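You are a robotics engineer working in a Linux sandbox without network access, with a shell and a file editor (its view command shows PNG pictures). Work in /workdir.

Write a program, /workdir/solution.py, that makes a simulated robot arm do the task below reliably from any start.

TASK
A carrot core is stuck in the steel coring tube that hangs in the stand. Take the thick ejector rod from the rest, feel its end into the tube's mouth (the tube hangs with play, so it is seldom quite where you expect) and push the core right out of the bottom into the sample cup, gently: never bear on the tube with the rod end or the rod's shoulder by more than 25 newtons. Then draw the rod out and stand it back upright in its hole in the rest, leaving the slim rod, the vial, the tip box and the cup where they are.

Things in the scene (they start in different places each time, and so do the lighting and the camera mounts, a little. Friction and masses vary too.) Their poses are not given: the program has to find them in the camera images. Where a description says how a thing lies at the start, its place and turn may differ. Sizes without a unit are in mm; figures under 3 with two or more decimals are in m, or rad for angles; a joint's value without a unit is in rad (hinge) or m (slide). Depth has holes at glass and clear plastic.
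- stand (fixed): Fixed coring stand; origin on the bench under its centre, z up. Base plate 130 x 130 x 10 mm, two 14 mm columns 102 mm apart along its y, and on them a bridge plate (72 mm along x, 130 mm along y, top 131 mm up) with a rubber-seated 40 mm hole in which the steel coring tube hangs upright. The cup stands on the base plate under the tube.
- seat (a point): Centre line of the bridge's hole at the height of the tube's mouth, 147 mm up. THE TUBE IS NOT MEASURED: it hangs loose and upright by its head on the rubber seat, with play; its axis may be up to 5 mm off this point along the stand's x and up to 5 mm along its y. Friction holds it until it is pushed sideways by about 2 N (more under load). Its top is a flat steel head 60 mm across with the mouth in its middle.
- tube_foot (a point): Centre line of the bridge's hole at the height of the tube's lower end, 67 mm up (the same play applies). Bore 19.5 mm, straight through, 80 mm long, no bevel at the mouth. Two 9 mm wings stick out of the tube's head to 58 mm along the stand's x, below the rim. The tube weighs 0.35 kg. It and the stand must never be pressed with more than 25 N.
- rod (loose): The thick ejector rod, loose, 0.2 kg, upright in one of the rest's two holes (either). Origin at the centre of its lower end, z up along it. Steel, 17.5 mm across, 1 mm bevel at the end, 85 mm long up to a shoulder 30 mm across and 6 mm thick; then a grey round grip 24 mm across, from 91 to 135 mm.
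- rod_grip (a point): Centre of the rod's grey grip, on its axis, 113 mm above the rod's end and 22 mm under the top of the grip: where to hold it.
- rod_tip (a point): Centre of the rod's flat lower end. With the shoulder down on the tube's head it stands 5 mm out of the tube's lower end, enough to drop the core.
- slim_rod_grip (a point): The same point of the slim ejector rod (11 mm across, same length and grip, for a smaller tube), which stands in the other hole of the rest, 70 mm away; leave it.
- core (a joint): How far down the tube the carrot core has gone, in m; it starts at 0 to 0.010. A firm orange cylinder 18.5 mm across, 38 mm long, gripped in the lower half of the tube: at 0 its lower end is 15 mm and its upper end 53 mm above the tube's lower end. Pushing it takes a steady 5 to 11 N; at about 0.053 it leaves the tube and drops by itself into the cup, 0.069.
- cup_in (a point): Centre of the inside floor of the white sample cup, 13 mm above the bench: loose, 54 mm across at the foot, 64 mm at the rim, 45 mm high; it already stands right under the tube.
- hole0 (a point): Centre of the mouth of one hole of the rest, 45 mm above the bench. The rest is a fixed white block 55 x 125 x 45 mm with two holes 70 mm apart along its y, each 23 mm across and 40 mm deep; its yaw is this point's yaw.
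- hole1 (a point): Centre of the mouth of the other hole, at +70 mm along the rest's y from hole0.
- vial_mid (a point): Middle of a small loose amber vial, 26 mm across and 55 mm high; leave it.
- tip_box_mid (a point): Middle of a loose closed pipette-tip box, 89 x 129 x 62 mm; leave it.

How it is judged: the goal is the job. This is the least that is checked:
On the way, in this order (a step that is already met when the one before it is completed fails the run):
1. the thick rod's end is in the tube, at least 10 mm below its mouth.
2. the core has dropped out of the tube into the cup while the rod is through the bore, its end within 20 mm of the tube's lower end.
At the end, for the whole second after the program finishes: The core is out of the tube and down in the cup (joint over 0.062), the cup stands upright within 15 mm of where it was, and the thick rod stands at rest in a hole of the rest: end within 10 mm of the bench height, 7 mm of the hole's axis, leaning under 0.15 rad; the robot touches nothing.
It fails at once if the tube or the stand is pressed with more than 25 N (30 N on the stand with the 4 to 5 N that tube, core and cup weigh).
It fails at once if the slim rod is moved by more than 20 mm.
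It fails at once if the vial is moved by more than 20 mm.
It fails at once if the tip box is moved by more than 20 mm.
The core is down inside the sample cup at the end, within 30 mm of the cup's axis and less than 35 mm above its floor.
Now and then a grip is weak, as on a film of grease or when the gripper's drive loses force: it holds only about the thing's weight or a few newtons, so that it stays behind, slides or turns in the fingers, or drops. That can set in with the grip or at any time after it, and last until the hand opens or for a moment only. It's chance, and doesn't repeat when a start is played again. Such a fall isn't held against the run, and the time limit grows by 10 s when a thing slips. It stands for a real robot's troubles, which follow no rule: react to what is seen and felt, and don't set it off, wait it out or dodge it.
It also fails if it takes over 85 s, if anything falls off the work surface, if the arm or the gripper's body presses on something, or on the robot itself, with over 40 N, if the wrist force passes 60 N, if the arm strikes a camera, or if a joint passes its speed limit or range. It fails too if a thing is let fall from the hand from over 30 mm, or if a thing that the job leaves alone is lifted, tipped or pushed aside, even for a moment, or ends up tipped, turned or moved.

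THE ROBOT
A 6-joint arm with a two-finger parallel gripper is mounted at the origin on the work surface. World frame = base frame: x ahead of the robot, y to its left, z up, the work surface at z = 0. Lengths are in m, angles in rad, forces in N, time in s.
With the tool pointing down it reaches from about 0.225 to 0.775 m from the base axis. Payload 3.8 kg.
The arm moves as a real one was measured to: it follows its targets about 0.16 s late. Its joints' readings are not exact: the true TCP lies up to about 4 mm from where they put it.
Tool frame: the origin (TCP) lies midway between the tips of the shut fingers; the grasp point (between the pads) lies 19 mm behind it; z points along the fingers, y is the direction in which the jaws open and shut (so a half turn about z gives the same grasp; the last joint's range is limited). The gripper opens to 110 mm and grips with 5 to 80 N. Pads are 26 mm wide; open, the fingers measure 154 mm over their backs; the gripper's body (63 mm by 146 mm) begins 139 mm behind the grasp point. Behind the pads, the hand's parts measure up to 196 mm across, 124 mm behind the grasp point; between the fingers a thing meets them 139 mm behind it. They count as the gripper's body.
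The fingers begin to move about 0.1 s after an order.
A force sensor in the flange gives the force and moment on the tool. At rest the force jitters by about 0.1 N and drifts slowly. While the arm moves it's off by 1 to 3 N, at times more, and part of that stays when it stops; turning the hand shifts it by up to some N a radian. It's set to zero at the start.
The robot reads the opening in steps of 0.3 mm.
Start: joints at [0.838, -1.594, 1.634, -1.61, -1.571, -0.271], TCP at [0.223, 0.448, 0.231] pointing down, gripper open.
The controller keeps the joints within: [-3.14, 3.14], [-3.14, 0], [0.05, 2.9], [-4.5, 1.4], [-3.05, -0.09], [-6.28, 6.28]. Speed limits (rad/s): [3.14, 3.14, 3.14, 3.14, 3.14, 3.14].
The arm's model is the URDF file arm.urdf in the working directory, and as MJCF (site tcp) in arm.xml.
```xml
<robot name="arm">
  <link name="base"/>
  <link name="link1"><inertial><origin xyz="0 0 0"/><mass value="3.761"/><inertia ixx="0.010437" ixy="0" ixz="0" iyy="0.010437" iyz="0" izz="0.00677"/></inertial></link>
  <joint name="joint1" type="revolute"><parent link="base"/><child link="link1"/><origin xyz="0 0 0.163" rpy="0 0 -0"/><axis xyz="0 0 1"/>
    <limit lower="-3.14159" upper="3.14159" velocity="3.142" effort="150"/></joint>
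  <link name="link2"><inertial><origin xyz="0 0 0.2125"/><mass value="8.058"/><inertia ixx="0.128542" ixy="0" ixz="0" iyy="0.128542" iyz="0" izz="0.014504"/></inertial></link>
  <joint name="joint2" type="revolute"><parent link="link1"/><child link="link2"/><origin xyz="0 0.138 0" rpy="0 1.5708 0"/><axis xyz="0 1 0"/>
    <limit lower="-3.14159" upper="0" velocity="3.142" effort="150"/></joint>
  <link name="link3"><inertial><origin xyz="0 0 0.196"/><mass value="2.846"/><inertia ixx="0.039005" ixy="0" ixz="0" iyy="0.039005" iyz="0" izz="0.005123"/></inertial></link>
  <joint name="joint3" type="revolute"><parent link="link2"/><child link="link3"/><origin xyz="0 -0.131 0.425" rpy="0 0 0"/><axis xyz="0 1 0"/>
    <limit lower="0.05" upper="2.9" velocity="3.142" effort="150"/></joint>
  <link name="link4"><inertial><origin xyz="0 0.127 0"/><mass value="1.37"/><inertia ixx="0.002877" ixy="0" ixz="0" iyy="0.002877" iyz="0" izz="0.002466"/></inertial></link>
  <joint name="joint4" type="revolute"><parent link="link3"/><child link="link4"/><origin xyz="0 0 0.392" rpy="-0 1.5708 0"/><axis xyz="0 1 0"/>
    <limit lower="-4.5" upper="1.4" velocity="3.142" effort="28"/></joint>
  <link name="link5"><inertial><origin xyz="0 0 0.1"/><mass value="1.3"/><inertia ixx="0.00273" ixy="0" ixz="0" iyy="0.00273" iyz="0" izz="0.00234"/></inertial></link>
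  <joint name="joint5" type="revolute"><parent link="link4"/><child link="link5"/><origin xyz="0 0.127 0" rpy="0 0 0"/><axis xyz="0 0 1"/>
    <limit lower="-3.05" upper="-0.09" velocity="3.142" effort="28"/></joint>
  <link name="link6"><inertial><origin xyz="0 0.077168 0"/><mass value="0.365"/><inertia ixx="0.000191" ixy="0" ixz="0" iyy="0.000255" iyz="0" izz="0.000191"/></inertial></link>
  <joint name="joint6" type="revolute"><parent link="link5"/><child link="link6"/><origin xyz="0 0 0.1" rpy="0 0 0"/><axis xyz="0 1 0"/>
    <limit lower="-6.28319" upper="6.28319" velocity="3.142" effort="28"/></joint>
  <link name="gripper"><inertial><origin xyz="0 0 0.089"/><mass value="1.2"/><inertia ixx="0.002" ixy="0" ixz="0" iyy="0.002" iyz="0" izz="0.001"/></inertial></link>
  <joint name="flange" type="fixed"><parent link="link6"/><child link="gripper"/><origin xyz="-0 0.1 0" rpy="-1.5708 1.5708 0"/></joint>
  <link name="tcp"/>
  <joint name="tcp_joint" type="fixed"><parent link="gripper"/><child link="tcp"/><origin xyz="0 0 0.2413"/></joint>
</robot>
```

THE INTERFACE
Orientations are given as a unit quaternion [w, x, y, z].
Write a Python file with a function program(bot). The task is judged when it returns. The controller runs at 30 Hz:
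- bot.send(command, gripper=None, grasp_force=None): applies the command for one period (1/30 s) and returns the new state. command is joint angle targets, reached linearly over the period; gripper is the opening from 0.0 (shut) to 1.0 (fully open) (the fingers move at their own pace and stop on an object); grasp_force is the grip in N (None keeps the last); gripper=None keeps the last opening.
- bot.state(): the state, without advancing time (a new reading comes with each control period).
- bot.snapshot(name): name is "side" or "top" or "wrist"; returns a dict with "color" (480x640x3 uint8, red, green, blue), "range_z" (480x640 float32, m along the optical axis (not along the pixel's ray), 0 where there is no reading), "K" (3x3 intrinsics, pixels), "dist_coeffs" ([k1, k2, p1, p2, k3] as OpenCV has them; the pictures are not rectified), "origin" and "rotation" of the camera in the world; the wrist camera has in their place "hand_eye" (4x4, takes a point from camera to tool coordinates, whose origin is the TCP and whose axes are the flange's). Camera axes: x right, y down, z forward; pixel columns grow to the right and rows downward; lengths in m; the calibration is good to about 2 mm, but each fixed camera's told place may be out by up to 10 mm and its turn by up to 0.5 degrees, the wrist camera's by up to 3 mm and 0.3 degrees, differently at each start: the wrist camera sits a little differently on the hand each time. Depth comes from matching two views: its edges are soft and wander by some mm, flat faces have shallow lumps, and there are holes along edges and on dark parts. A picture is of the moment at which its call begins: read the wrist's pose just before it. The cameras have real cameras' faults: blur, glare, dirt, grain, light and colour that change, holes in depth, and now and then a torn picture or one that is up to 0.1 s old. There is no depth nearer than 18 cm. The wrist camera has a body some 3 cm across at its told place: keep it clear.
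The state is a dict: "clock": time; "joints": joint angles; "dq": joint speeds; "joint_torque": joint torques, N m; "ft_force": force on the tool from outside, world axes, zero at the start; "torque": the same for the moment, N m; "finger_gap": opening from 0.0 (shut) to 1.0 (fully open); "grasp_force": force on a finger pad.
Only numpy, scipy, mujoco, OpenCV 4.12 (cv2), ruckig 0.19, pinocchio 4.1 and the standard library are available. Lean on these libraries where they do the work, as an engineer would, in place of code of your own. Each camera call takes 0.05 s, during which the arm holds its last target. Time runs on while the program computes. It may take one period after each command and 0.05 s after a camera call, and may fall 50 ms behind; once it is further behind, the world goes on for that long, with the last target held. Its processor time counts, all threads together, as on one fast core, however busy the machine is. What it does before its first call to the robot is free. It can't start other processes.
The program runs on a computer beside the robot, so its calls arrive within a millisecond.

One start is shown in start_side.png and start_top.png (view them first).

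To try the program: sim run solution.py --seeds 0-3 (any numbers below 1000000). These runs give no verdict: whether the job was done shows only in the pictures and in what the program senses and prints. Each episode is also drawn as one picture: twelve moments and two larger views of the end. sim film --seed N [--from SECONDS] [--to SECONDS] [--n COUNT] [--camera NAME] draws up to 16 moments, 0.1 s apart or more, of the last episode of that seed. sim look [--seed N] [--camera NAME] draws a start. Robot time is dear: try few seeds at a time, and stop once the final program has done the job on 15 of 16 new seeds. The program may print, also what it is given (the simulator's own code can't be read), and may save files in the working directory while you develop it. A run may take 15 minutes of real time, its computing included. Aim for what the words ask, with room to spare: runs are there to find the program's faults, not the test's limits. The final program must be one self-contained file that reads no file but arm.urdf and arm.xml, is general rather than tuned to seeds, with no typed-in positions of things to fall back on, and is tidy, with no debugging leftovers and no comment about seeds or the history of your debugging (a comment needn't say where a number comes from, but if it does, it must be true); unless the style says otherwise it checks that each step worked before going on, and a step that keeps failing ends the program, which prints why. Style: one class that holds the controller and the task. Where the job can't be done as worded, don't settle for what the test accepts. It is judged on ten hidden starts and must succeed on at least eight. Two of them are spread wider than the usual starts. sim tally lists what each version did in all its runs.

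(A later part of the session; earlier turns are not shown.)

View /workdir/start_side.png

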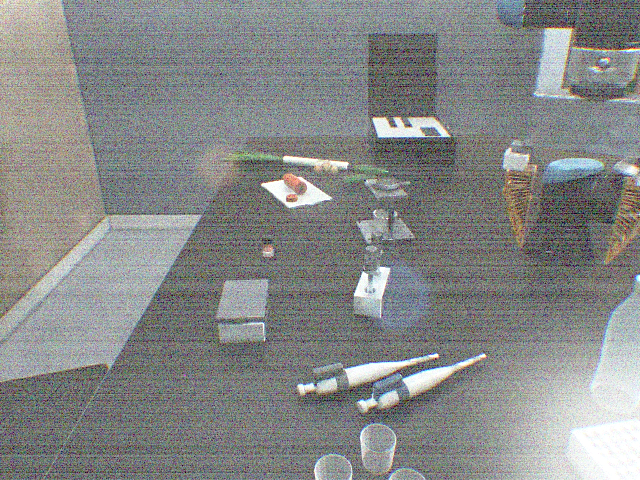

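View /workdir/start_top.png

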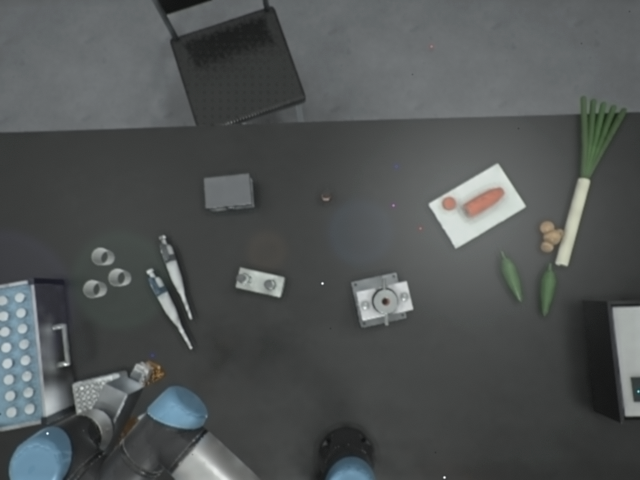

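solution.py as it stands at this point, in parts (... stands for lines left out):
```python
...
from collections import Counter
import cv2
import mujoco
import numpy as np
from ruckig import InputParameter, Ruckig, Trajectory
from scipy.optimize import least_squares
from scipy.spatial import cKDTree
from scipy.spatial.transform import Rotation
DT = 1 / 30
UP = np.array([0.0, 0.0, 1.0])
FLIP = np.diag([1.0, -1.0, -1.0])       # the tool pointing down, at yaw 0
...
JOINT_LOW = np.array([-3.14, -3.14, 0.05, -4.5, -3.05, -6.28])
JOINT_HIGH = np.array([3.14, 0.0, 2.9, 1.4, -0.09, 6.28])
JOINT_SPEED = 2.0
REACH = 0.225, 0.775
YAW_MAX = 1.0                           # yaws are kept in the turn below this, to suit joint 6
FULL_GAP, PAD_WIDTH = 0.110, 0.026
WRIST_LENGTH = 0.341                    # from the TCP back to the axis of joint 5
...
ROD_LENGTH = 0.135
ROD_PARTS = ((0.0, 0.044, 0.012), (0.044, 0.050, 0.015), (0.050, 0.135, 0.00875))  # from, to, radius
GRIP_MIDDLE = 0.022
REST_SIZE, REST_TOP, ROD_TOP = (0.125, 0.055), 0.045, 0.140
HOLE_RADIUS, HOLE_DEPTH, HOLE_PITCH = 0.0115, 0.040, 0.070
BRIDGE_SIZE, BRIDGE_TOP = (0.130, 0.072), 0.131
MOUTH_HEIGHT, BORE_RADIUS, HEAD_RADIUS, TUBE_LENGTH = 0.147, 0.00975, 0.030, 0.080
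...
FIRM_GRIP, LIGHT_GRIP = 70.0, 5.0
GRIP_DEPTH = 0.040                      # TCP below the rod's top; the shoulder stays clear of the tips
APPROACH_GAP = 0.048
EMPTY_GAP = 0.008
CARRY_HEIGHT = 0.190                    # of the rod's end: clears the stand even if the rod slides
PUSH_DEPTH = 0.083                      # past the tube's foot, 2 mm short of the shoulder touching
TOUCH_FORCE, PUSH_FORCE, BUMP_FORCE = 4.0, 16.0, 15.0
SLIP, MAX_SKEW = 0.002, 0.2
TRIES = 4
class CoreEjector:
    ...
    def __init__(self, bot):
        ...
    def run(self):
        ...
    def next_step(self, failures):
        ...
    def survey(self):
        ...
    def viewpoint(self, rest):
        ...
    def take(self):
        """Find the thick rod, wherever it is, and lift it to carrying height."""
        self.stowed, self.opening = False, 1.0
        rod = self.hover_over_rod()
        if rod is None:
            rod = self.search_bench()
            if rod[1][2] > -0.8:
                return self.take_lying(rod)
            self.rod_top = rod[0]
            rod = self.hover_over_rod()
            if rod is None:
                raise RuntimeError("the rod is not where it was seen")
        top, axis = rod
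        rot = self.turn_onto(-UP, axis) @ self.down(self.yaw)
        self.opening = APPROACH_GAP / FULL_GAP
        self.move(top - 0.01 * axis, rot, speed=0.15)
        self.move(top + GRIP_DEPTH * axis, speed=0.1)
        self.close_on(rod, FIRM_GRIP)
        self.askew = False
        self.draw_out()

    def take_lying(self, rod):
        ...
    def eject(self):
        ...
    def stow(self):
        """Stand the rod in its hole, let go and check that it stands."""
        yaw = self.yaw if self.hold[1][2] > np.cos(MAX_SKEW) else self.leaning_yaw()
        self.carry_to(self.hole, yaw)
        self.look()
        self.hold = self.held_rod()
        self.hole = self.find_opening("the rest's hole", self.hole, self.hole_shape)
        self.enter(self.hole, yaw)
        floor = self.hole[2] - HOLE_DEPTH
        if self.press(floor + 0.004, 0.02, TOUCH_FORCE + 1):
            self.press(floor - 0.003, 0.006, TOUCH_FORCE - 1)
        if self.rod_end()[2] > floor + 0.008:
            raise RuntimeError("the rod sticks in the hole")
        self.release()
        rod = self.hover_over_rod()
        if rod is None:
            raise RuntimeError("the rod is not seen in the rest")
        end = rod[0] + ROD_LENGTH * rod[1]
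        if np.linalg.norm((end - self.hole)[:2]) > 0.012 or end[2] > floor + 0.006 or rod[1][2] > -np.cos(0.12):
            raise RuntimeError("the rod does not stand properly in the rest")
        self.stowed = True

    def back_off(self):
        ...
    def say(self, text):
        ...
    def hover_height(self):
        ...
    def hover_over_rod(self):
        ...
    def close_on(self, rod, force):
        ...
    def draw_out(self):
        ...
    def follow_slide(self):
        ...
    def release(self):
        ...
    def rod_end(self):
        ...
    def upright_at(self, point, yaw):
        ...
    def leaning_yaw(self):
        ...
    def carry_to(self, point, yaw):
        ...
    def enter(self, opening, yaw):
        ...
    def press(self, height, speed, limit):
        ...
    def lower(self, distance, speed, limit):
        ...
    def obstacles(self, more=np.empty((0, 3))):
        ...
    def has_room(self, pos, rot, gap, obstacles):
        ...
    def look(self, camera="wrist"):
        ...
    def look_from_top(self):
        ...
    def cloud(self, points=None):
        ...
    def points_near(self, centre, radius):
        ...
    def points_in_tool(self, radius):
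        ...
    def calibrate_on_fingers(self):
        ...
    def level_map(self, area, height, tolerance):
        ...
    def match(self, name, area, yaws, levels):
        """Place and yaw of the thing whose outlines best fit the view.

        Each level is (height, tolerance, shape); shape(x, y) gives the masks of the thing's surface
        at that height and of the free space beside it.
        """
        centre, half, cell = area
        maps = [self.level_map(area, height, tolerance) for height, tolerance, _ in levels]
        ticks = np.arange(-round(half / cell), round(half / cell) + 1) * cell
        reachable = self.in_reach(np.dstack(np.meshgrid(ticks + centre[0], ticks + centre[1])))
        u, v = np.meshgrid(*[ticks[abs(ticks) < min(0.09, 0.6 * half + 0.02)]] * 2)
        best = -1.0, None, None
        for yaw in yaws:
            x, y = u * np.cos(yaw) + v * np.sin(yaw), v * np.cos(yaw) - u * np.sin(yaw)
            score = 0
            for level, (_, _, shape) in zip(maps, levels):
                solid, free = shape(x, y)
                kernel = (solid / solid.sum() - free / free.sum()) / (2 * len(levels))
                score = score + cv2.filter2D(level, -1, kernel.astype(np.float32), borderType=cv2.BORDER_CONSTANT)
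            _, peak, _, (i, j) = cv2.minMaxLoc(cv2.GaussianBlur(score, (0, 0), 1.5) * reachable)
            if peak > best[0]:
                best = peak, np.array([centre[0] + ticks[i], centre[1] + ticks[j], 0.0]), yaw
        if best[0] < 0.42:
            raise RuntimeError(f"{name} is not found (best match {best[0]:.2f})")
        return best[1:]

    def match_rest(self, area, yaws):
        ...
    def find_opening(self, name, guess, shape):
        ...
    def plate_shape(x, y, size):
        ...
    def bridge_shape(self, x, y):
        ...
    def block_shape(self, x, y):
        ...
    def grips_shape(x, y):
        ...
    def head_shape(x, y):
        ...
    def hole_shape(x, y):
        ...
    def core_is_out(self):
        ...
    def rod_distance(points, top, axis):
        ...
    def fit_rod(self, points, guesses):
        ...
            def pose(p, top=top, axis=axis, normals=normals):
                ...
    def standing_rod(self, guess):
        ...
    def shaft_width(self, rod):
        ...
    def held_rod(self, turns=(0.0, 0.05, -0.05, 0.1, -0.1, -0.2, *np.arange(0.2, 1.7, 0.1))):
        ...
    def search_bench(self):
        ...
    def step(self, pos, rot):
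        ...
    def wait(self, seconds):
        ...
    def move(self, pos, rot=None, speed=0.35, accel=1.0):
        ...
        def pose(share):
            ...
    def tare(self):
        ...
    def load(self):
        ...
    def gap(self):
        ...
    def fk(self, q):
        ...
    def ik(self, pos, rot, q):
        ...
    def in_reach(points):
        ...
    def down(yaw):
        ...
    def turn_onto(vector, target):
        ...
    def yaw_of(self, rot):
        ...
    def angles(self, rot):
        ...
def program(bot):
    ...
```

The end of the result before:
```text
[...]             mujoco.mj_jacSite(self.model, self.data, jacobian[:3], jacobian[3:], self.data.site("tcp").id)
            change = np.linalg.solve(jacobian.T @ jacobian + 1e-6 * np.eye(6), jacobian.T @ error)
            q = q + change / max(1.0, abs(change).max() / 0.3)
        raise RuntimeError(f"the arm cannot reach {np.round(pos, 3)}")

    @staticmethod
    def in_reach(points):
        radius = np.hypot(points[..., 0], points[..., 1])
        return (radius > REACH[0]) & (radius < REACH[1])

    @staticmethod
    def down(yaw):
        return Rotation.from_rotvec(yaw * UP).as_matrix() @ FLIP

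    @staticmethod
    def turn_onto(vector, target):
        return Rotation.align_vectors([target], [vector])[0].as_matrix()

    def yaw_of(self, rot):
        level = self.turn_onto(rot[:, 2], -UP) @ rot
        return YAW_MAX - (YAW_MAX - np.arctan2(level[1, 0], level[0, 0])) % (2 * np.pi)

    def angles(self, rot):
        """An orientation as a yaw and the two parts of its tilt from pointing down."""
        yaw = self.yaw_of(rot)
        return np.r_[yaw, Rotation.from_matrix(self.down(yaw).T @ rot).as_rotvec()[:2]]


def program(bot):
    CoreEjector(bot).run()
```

```bash
cd /workdir; python - <<'E'
s=open('solution.py').read()
def rep(a,b):
    global s
    assert s.count(a)==1,(a,s.count(a)); s=s.replace(a,b)
rep('''        if np.linalg.norm((end - self.hole)[:2]) > 0.012 or end[2] > floor + 0.006 or rod[1][2] > -np.cos(0.12):
''','''        in_hole = np.linalg.norm((end - self.hole)[:2]) < HOLE_RADIUS and end[2] < self.bench + 0.009
        if not in_hole or rod[1][2] > -np.cos(0.12):
''')
rep('''                return self.take_lying(rod)
''','''                self.take_lying(rod)
                return
''')
rep('''                score = score + cv2.filter2D(level, -1, kernel.astype(np.float32), borderType=cv2.BORDER_CONSTANT)
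''','''                score += cv2.filter2D(level, -1, np.float32(kernel), borderType=cv2.BORDER_CONSTANT)
''')
open('solution.py','w').write(s)
E
sim run solution.py --seeds 100-103
```

```text
seed 100: ran (44.33 s, 1.27 s of it while the program computed)
  peaks (forces smoothed over 0.04 s; joint_speed as a share of its limit): {'wrist_N': 4.01, 'joint_speed': 0.61}
  printed:
    [  5.1 s] shafts measure 17.6 and 11.1 mm
    [ 11.9 s] take failed: the grip is weak (28 N; the rod slid 0 mm)
    [ 18.9 s] the core's top is 34 mm below the mouth
    [ 32.7 s] the core's top is 96 mm below the mouth
    [ 42.9 s] done: the core is in the cup and the rod stands in the rest
seed 101: ran (43.04 s, 0.94 s of it while the program computed)
  peaks (forces smoothed over 0.04 s; joint_speed as a share of its limit): {'wrist_N': 3.87, 'joint_speed': 0.56}
  printed:
    [  3.6 s] shafts measure 17.3 and 10.6 mm
    [ 10.0 s] take failed: the grip is weak (4 N; the rod slid 12 mm)
    [ 17.3 s] the core's top is 36 mm below the mouth
    [ 31.0 s] the core's top is 96 mm below the mouth
    [ 41.6 s] done: the core is in the cup and the rod stands in the rest
seed 102: ran (38.59 s, 0.89 s of it while the program computed)
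  peaks (forces smoothed over 0.04 s; joint_speed as a share of its limit): {'wrist_N': 5.11, 'joint_speed': 0.63}
  printed:
    [  4.7 s] shafts measure 17.2 and 10.0 mm
    [ 13.0 s] the core's top is 37 mm below the mouth
    [ 26.8 s] the core's top is 96 mm below the mouth
    [ 37.1 s] done: the core is in the cup and the rod stands in the rest
seed 103: ran (36.84 s, 0.91 s of it while the program computed)
  peaks (forces smoothed over 0.04 s; joint_speed as a share of its limit): {'wrist_N': 5.69, 'joint_speed': 0.47}
  printed:
    [  3.7 s] shafts measure 18.4 and 9.6 mm
    [ 11.6 s] the core's top is 34 mm below the mouth
    [ 25.4 s] the core's top is 96 mm below the mouth
    [ 35.4 s] done: the core is in the cup and the rod stands in the rest
seed 100 drawn, picture: /workdir/pics/film_26_100.png
seed 101 drawn, picture: /workdir/pics/film_26_101.png
seed 102 drawn, picture: /workdir/pics/film_26_102.png
seed 103 drawn, picture: /workdir/pics/film_26_103.png
4 run
```

View /workdir/pics/film_26_101.png

```bash
cd /workdir; sim run solution.py --seeds 104-107
```

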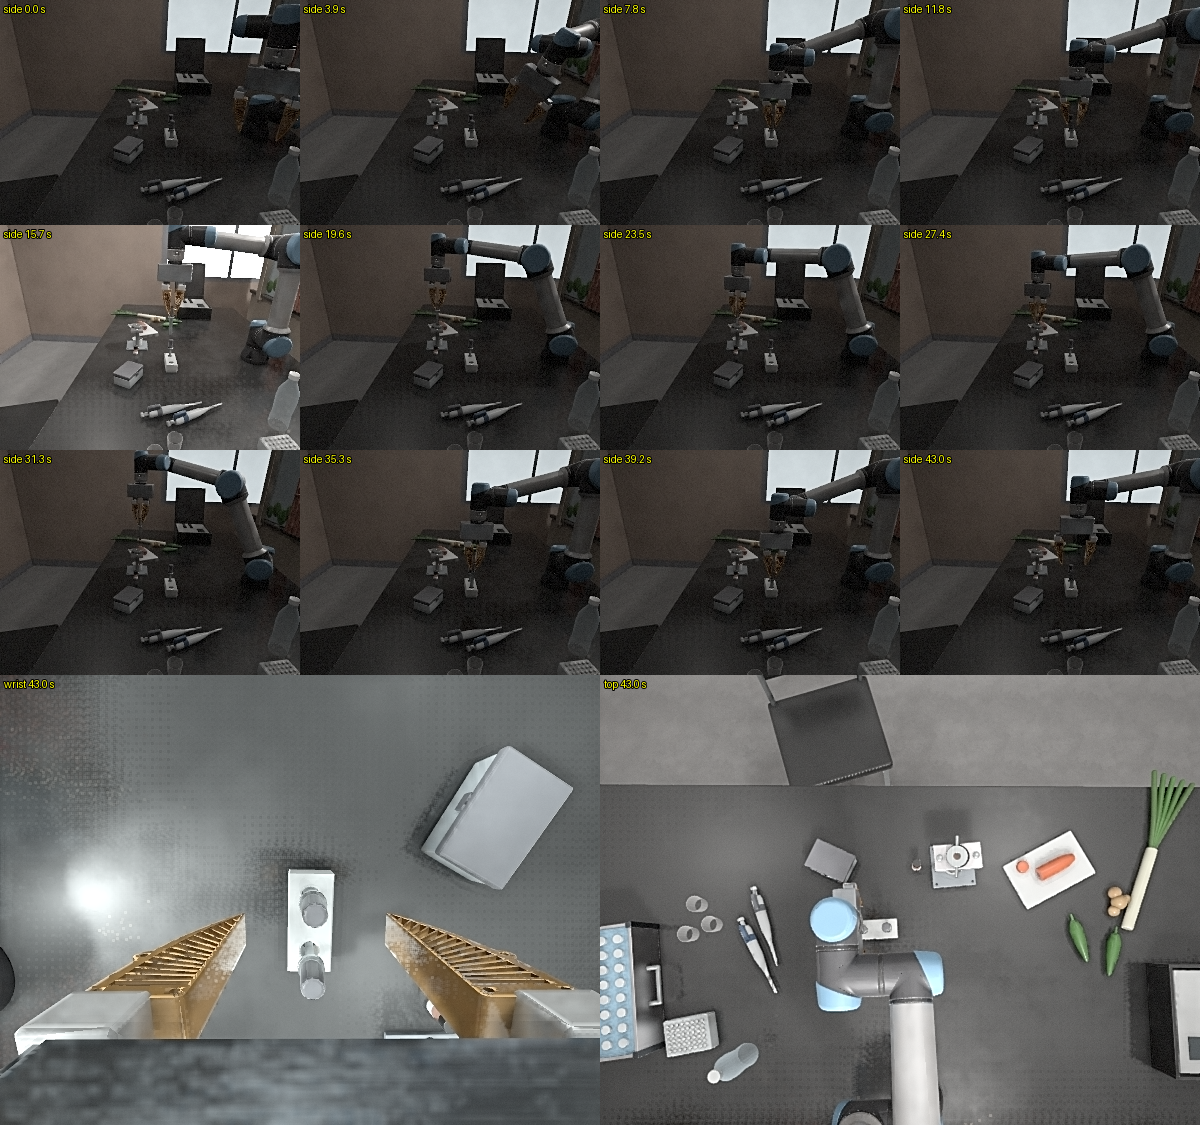

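```text
seed 104: ran (39.45 s, 0.95 s of it while the program computed)
  peaks (forces smoothed over 0.04 s; joint_speed as a share of its limit): {'wrist_N': 3.11, 'joint_speed': 0.61}
  printed:
    [  4.4 s] shafts measure 15.1 and 11.0 mm
    [ 13.7 s] the core's top is 34 mm below the mouth
    [ 27.4 s] the core's top is 96 mm below the mouth
    [ 38.0 s] done: the core is in the cup and the rod stands in the rest
seed 105: ran (38.37 s, 1.13 s of it while the program computed)
  peaks (forces smoothed over 0.04 s; joint_speed as a share of its limit): {'wrist_N': 5.36, 'joint_speed': 0.63}
  printed:
    [  4.8 s] shafts measure 17.9 and 9.7 mm
    [ 12.9 s] the core's top is 32 mm below the mouth
    [ 26.7 s] the core's top is 95 mm below the mouth
    [ 36.9 s] done: the core is in the cup and the rod stands in the rest
seed 106: ran (43.9 s, 1.0 s of it while the program computed)
  peaks (forces smoothed over 0.04 s; joint_speed as a share of its limit): {'wrist_N': 3.97, 'joint_speed': 0.55}
  printed:
    [  3.5 s] shafts measure 17.5 and 12.1 mm
    [ 10.4 s] take failed: the grip is weak (13 N; the rod slid 12 mm)
    [ 18.0 s] the core's top is 30 mm below the mouth
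    [ 31.8 s] the core's top is 96 mm below the mouth
    [ 42.5 s] done: the core is in the cup and the rod stands in the rest
seed 107: ran (38.08 s, 0.95 s of it while the program computed)
  peaks (forces smoothed over 0.04 s; joint_speed as a share of its limit): {'wrist_N': 3.87, 'joint_speed': 0.6}
  printed:
    [  4.6 s] shafts measure 16.7 and 10.5 mm
    [ 12.8 s] the core's top is 29 mm below the mouth
    [ 26.6 s] the core's top is 96 mm below the mouth
    [ 36.6 s] done: the core is in the cup and the rod stands in the rest
seed 104 drawn, picture: /workdir/pics/film_30_104.png
seed 105 drawn, picture: /workdir/pics/film_30_105.png
seed 106 drawn, picture: /workdir/pics/film_30_106.png
seed 107 drawn, picture: /workdir/pics/film_30_107.png
4 run
```

```bash
cd /workdir; sim run solution.py --seeds 108-111; sim run solution.py --seeds 112-115
```

```text
seed 108: ran (38.92 s, 1.12 s of it while the program computed)
  peaks (forces smoothed over 0.04 s; joint_speed as a share of its limit): {'wrist_N': 3.11, 'joint_speed': 0.42}
  printed:
    [  3.9 s] shafts measure 16.3 and 9.8 mm
    [ 12.9 s] the core's top is 31 mm below the mouth
    [ 26.7 s] the core's top is 96 mm below the mouth
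    [ 37.5 s] done: the core is in the cup and the rod stands in the rest
seed 109: ran (46.02 s, 1.53 s of it while the program computed)
  peaks (forces smoothed over 0.04 s; joint_speed as a share of its limit): {'wrist_N': 5.16, 'joint_speed': 0.63}
  printed:
    [  4.8 s] survey failed: the shafts cannot be told apart (widths [0.017  0.0174])
    [ 12.0 s] shafts measure 17.6 and 11.6 mm
    [ 20.7 s] the core's top is 33 mm below the mouth
    [ 34.6 s] the core's top is 96 mm below the mouth
    [ 44.6 s] done: the core is in the cup and the rod stands in the rest
seed 110: ran (38.13 s, 0.86 s of it while the program computed)
  peaks (forces smoothed over 0.04 s; joint_speed as a share of its limit): {'wrist_N': 3.71, 'joint_speed': 0.53}
  printed:
    [  3.6 s] shafts measure 17.8 and 10.2 mm
    [ 12.5 s] the core's top is 28 mm below the mouth
    [ 26.2 s] the core's top is 96 mm below the mouth
    [ 36.7 s] done: the core is in the cup and the rod stands in the rest
seed 111: ran (38.83 s, 0.87 s of it while the program computed)
  peaks (forces smoothed over 0.04 s; joint_speed as a share of its limit): {'wrist_N': 4.05, 'joint_speed': 0.63}
  printed:
    [  4.6 s] shafts measure 17.9 and 9.6 mm
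    [ 13.3 s] the core's top is 29 mm below the mouth
    [ 27.1 s] the core's top is 96 mm below the mouth
    [ 37.4 s] done: the core is in the cup and the rod stands in the rest
seed 108 drawn, picture: /workdir/pics/film_34_108.png
seed 109 drawn, picture: /workdir/pics/film_34_109.png
seed 110 drawn, picture: /workdir/pics/film_34_110.png
seed 111 drawn, picture: /workdir/pics/film_34_111.png
4 run
seed 112: ran (38.11 s, 0.91 s of it while the program computed)
  peaks (forces smoothed over 0.04 s; joint_speed as a share of its limit): {'wrist_N': 4.96, 'joint_speed': 0.6}
  printed:
    [  3.3 s] shafts measure 16.4 and 9.4 mm
    [ 12.4 s] the core's top is 30 mm below the mouth
    [ 26.2 s] the core's top is 96 mm below the mouth
    [ 36.7 s] done: the core is in the cup and the rod stands in the rest
seed 113: ran (48.26 s, 0.81 s of it while the program computed)
  peaks (forces smoothed over 0.04 s; joint_speed as a share of its limit): {'wrist_N': 5.39, 'joint_speed': 0.63}
  printed:
    [  4.4 s] shafts measure 17.0 and 9.5 mm
    [ 10.7 s] take failed: the grip is weak (13 N; the rod slid 12 mm)
    [ 17.6 s] the core's top is 27 mm below the mouth
    [ 28.0 s] the rod slid 4 mm in the fingers: taking a new grip
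    [ 36.8 s] the core's top is 96 mm below the mouth
    [ 46.8 s] done: the core is in the cup and the rod stands in the rest
seed 114: ran (39.16 s, 0.99 s of it while the program computed)
  peaks (forces smoothed over 0.04 s; joint_speed as a share of its limit): {'wrist_N': 4.98, 'joint_speed': 0.63}
  printed:
    [  5.0 s] shafts measure 17.3 and 9.6 mm
    [ 13.5 s] the core's top is 36 mm below the mouth
    [ 27.3 s] the core's top is 96 mm below the mouth
    [ 37.7 s] done: the core is in the cup and the rod stands in the rest
seed 115: ran (37.89 s, 1.09 s of it while the program computed)
  peaks (forces smoothed over 0.04 s; joint_speed as a share of its limit): {'wrist_N': 4.22, 'joint_speed': 0.55}
  printed:
    [  3.7 s] shafts measure 17.5 and 10.0 mm
    [ 12.3 s] the core's top is 29 mm below the mouth
    [ 26.0 s] the core's top is 96 mm below the mouth
    [ 36.4 s] done: the core is in the cup and the rod stands in the rest
seed 112 drawn, picture: /workdir/pics/film_38_112.png
seed 113 drawn, picture: /workdir/pics/film_38_113.png
seed 114 drawn, picture: /workdir/pics/film_38_114.png
seed 115 drawn, picture: /workdir/pics/film_38_115.png
4 run
```

```bash
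cd /workdir; python - <<'E'
import cv2,glob,numpy as np
t=[]
for s in range(100,116):
    im=cv2.imread(glob.glob(f'pics/film_*_{s}.png')[0])
    x=np.hstack([im[820:1040,230:400],im[810:1030,780:1040]]);cv2.putText(x,str(s),(3,18),0,.6,(0,255,255),2);t.append(x)
cv2.imwrite('v.png',np.vstack([np.hstack(t[i:i+4]) for i in range(0,16,4)]))
E
sim tally; mkdir -p dev && mv base.py cap?.py dev*.py i_*.py inj.py off*.py util.py data v?.png dev/; rm -rf __pycache__; ls; grep -n -i "seed\|debug" solution.py
```

View /workdir/v.png

```text
version 1, cap0.py: 6 runs, on seeds 0-5; peak wrist force 0 N, highest fall 0 mm, largest shift of a thing to be left alone 0 mm
version 2, cap1.py: 2 runs, on seeds 1-2; peak wrist force 2 N, highest fall 0 mm, largest shift of a thing to be left alone 0 mm
version 3, cap2.py: 1 runs, on seeds 3; peak wrist force 15 N, highest fall 0 mm, largest shift of a thing to be left alone 0 mm
version 4, dev.py: 4 runs, on seeds 0-3; peak wrist force 5 N, highest fall 0 mm, largest shift of a thing to be left alone 0 mm
version 5, dev_drop.py: 2 runs, on seeds 4-5; peak wrist force 4 N, highest fall 133 mm, largest shift of a thing to be left alone 0 mm
version 6, i_back.py: 2 runs, on seeds 5; peak wrist force 7 N, highest fall 145 mm, largest shift of a thing to be left alone 38 mm
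version 7, i_aim_stay.py: 1 runs, on seeds 6; peak wrist force 5 N, highest fall 12 mm, largest shift of a thing to be left alone 0 mm
version 8, i_fallin.py: 1 runs, on seeds 7; peak wrist force 5 N, highest fall 14 mm, largest shift of a thing to be left alone 0 mm
version 9, i_pivot.py: 2 runs, on seeds 8-9; peak wrist force 5 N, highest fall 118 mm, largest shift of a thing to be left alone 38 mm
version 10, i_overstand.py: 1 runs, on seeds 10; peak wrist force 4 N, highest fall 207 mm, largest shift of a thing to be left alone 0 mm
version 11, solution.py as it stands: 16 runs, on seeds 100-115; peak wrist force 6 N, highest fall 0 mm, largest shift of a thing to be left alone 0 mm
arm.urdf
arm.xml
dev
pics
solution.py
start_side.png
start_top.png
v.png
```

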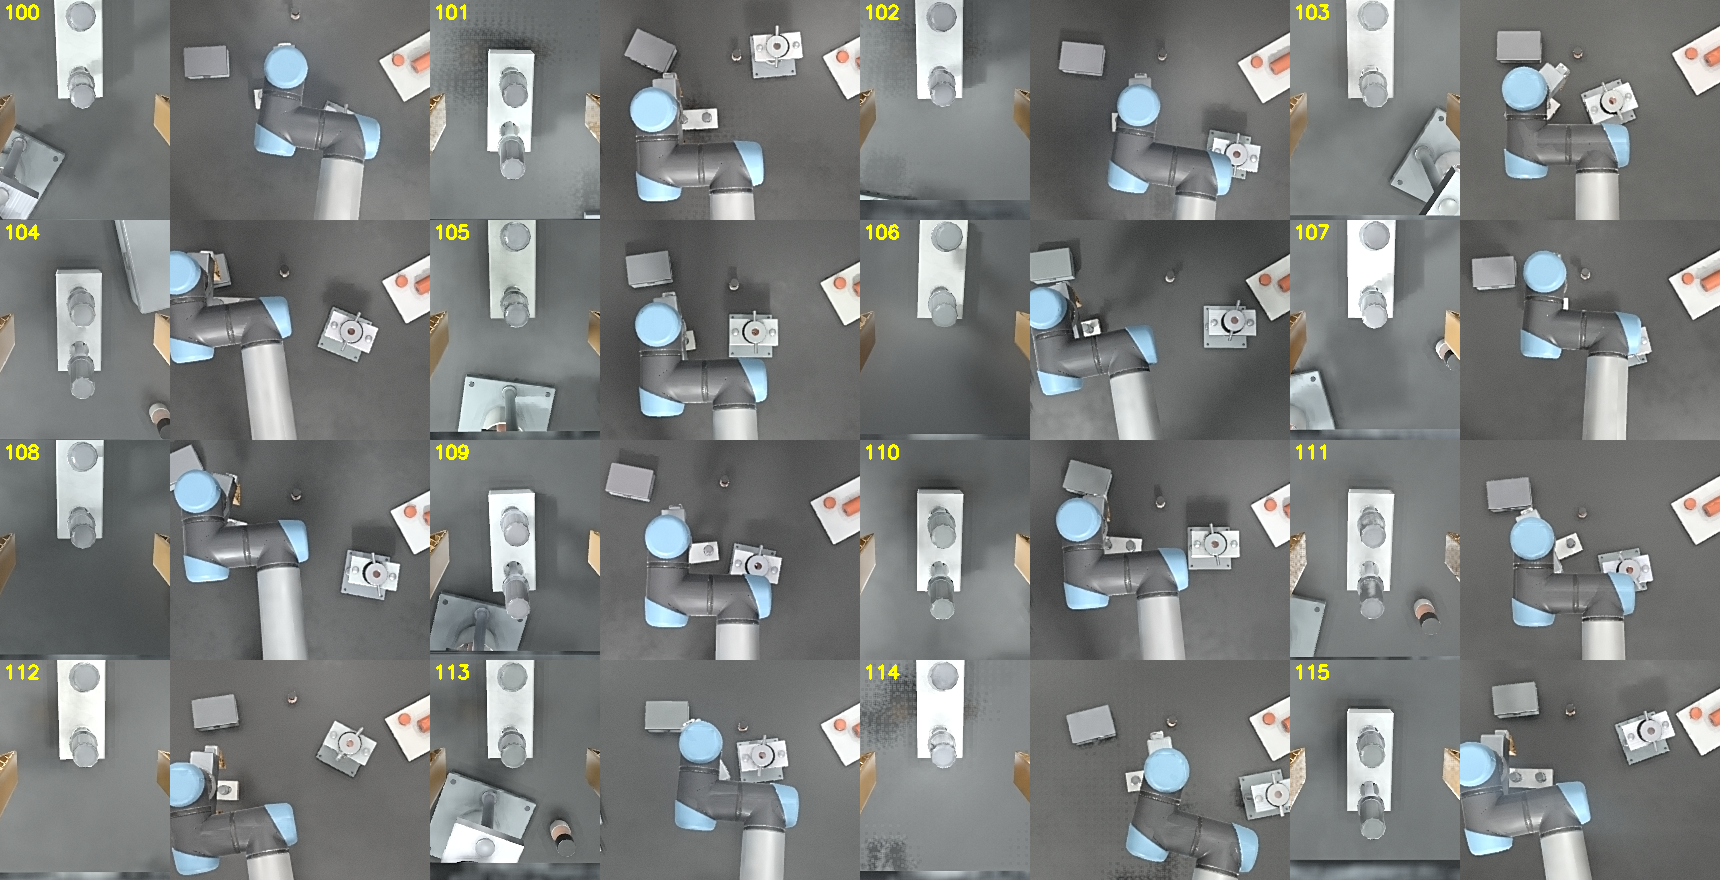

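```bash
cd /workdir; sim film --seed 5 --from 27.3 --to 28.8 --n 8 --camera side; sim film --seed 9 --from 10.9 --to 12.3 --n 8 --camera side; python - <<'E'
import cv2,glob,os,numpy as np
f=sorted(glob.glob('pics/part_*'),key=os.path.getmtime)[-2:]
cv2.imwrite('v.png',cv2.resize(np.vstack([cv2.imread(x) for x in f]),None,fx=1.5,fy=1.5))
E
```

View /workdir/v.png

```text
picture: /workdir/pics/part_3_5.png
picture: /workdir/pics/part_4_9.png
```

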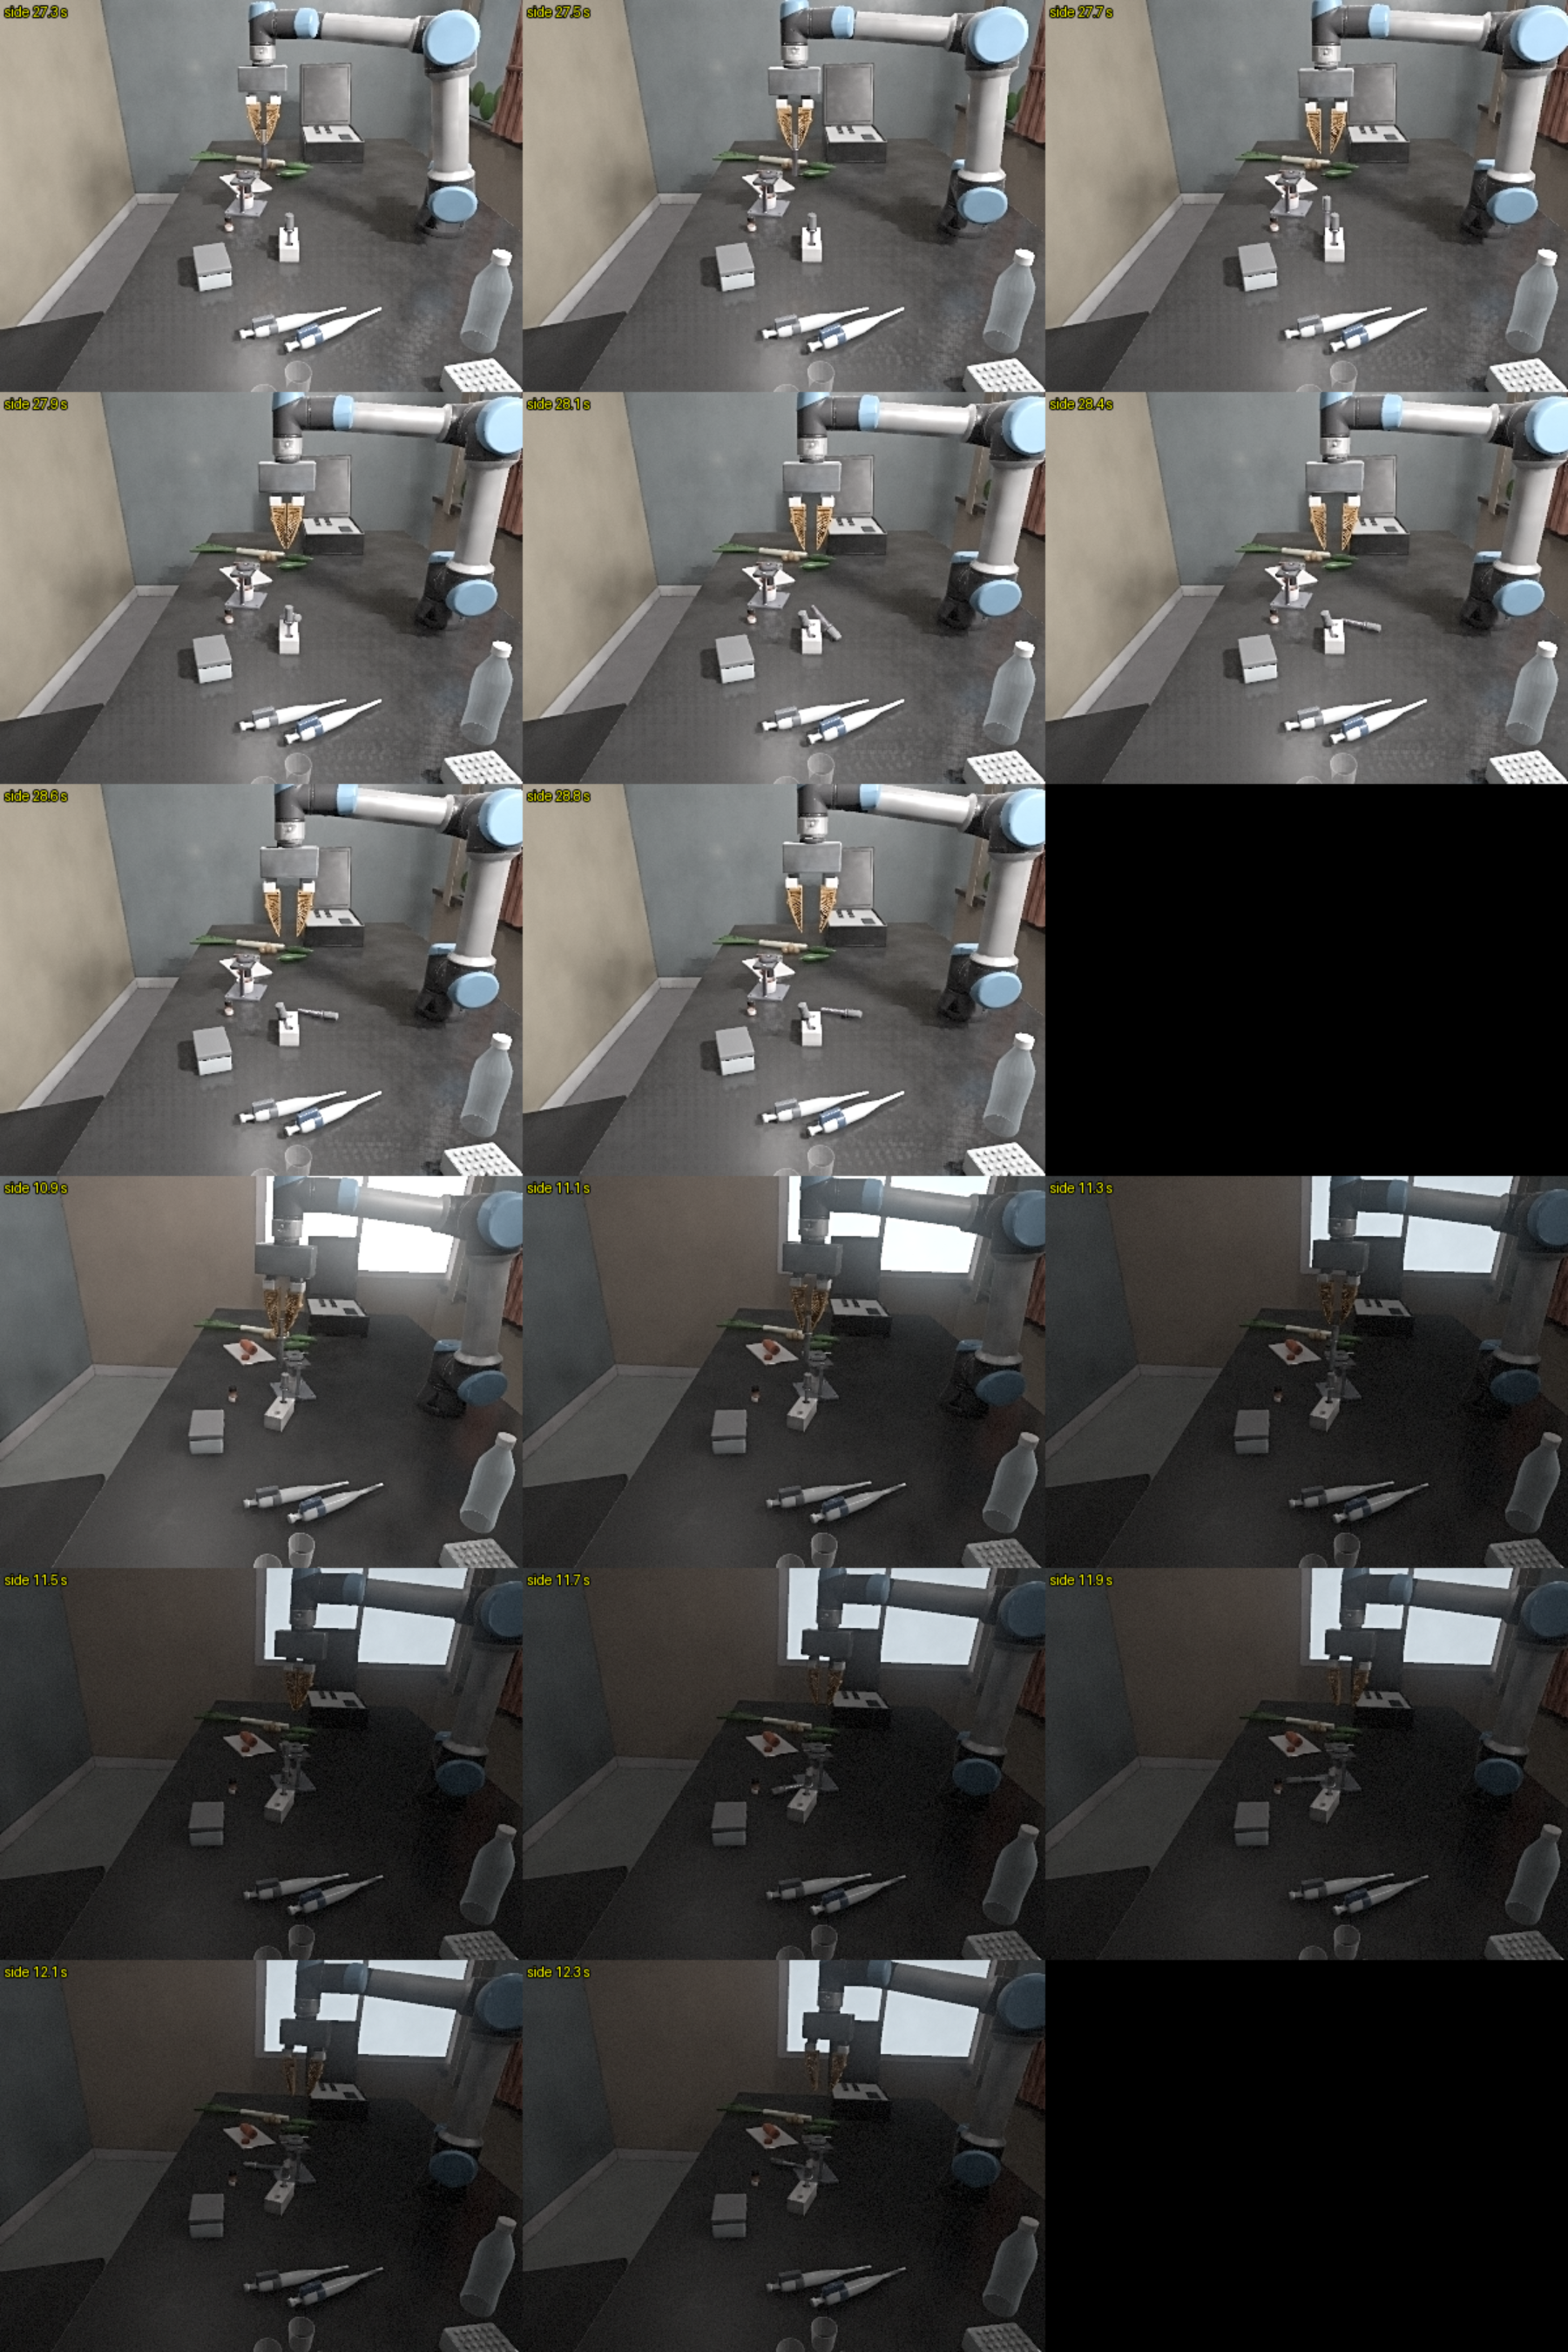

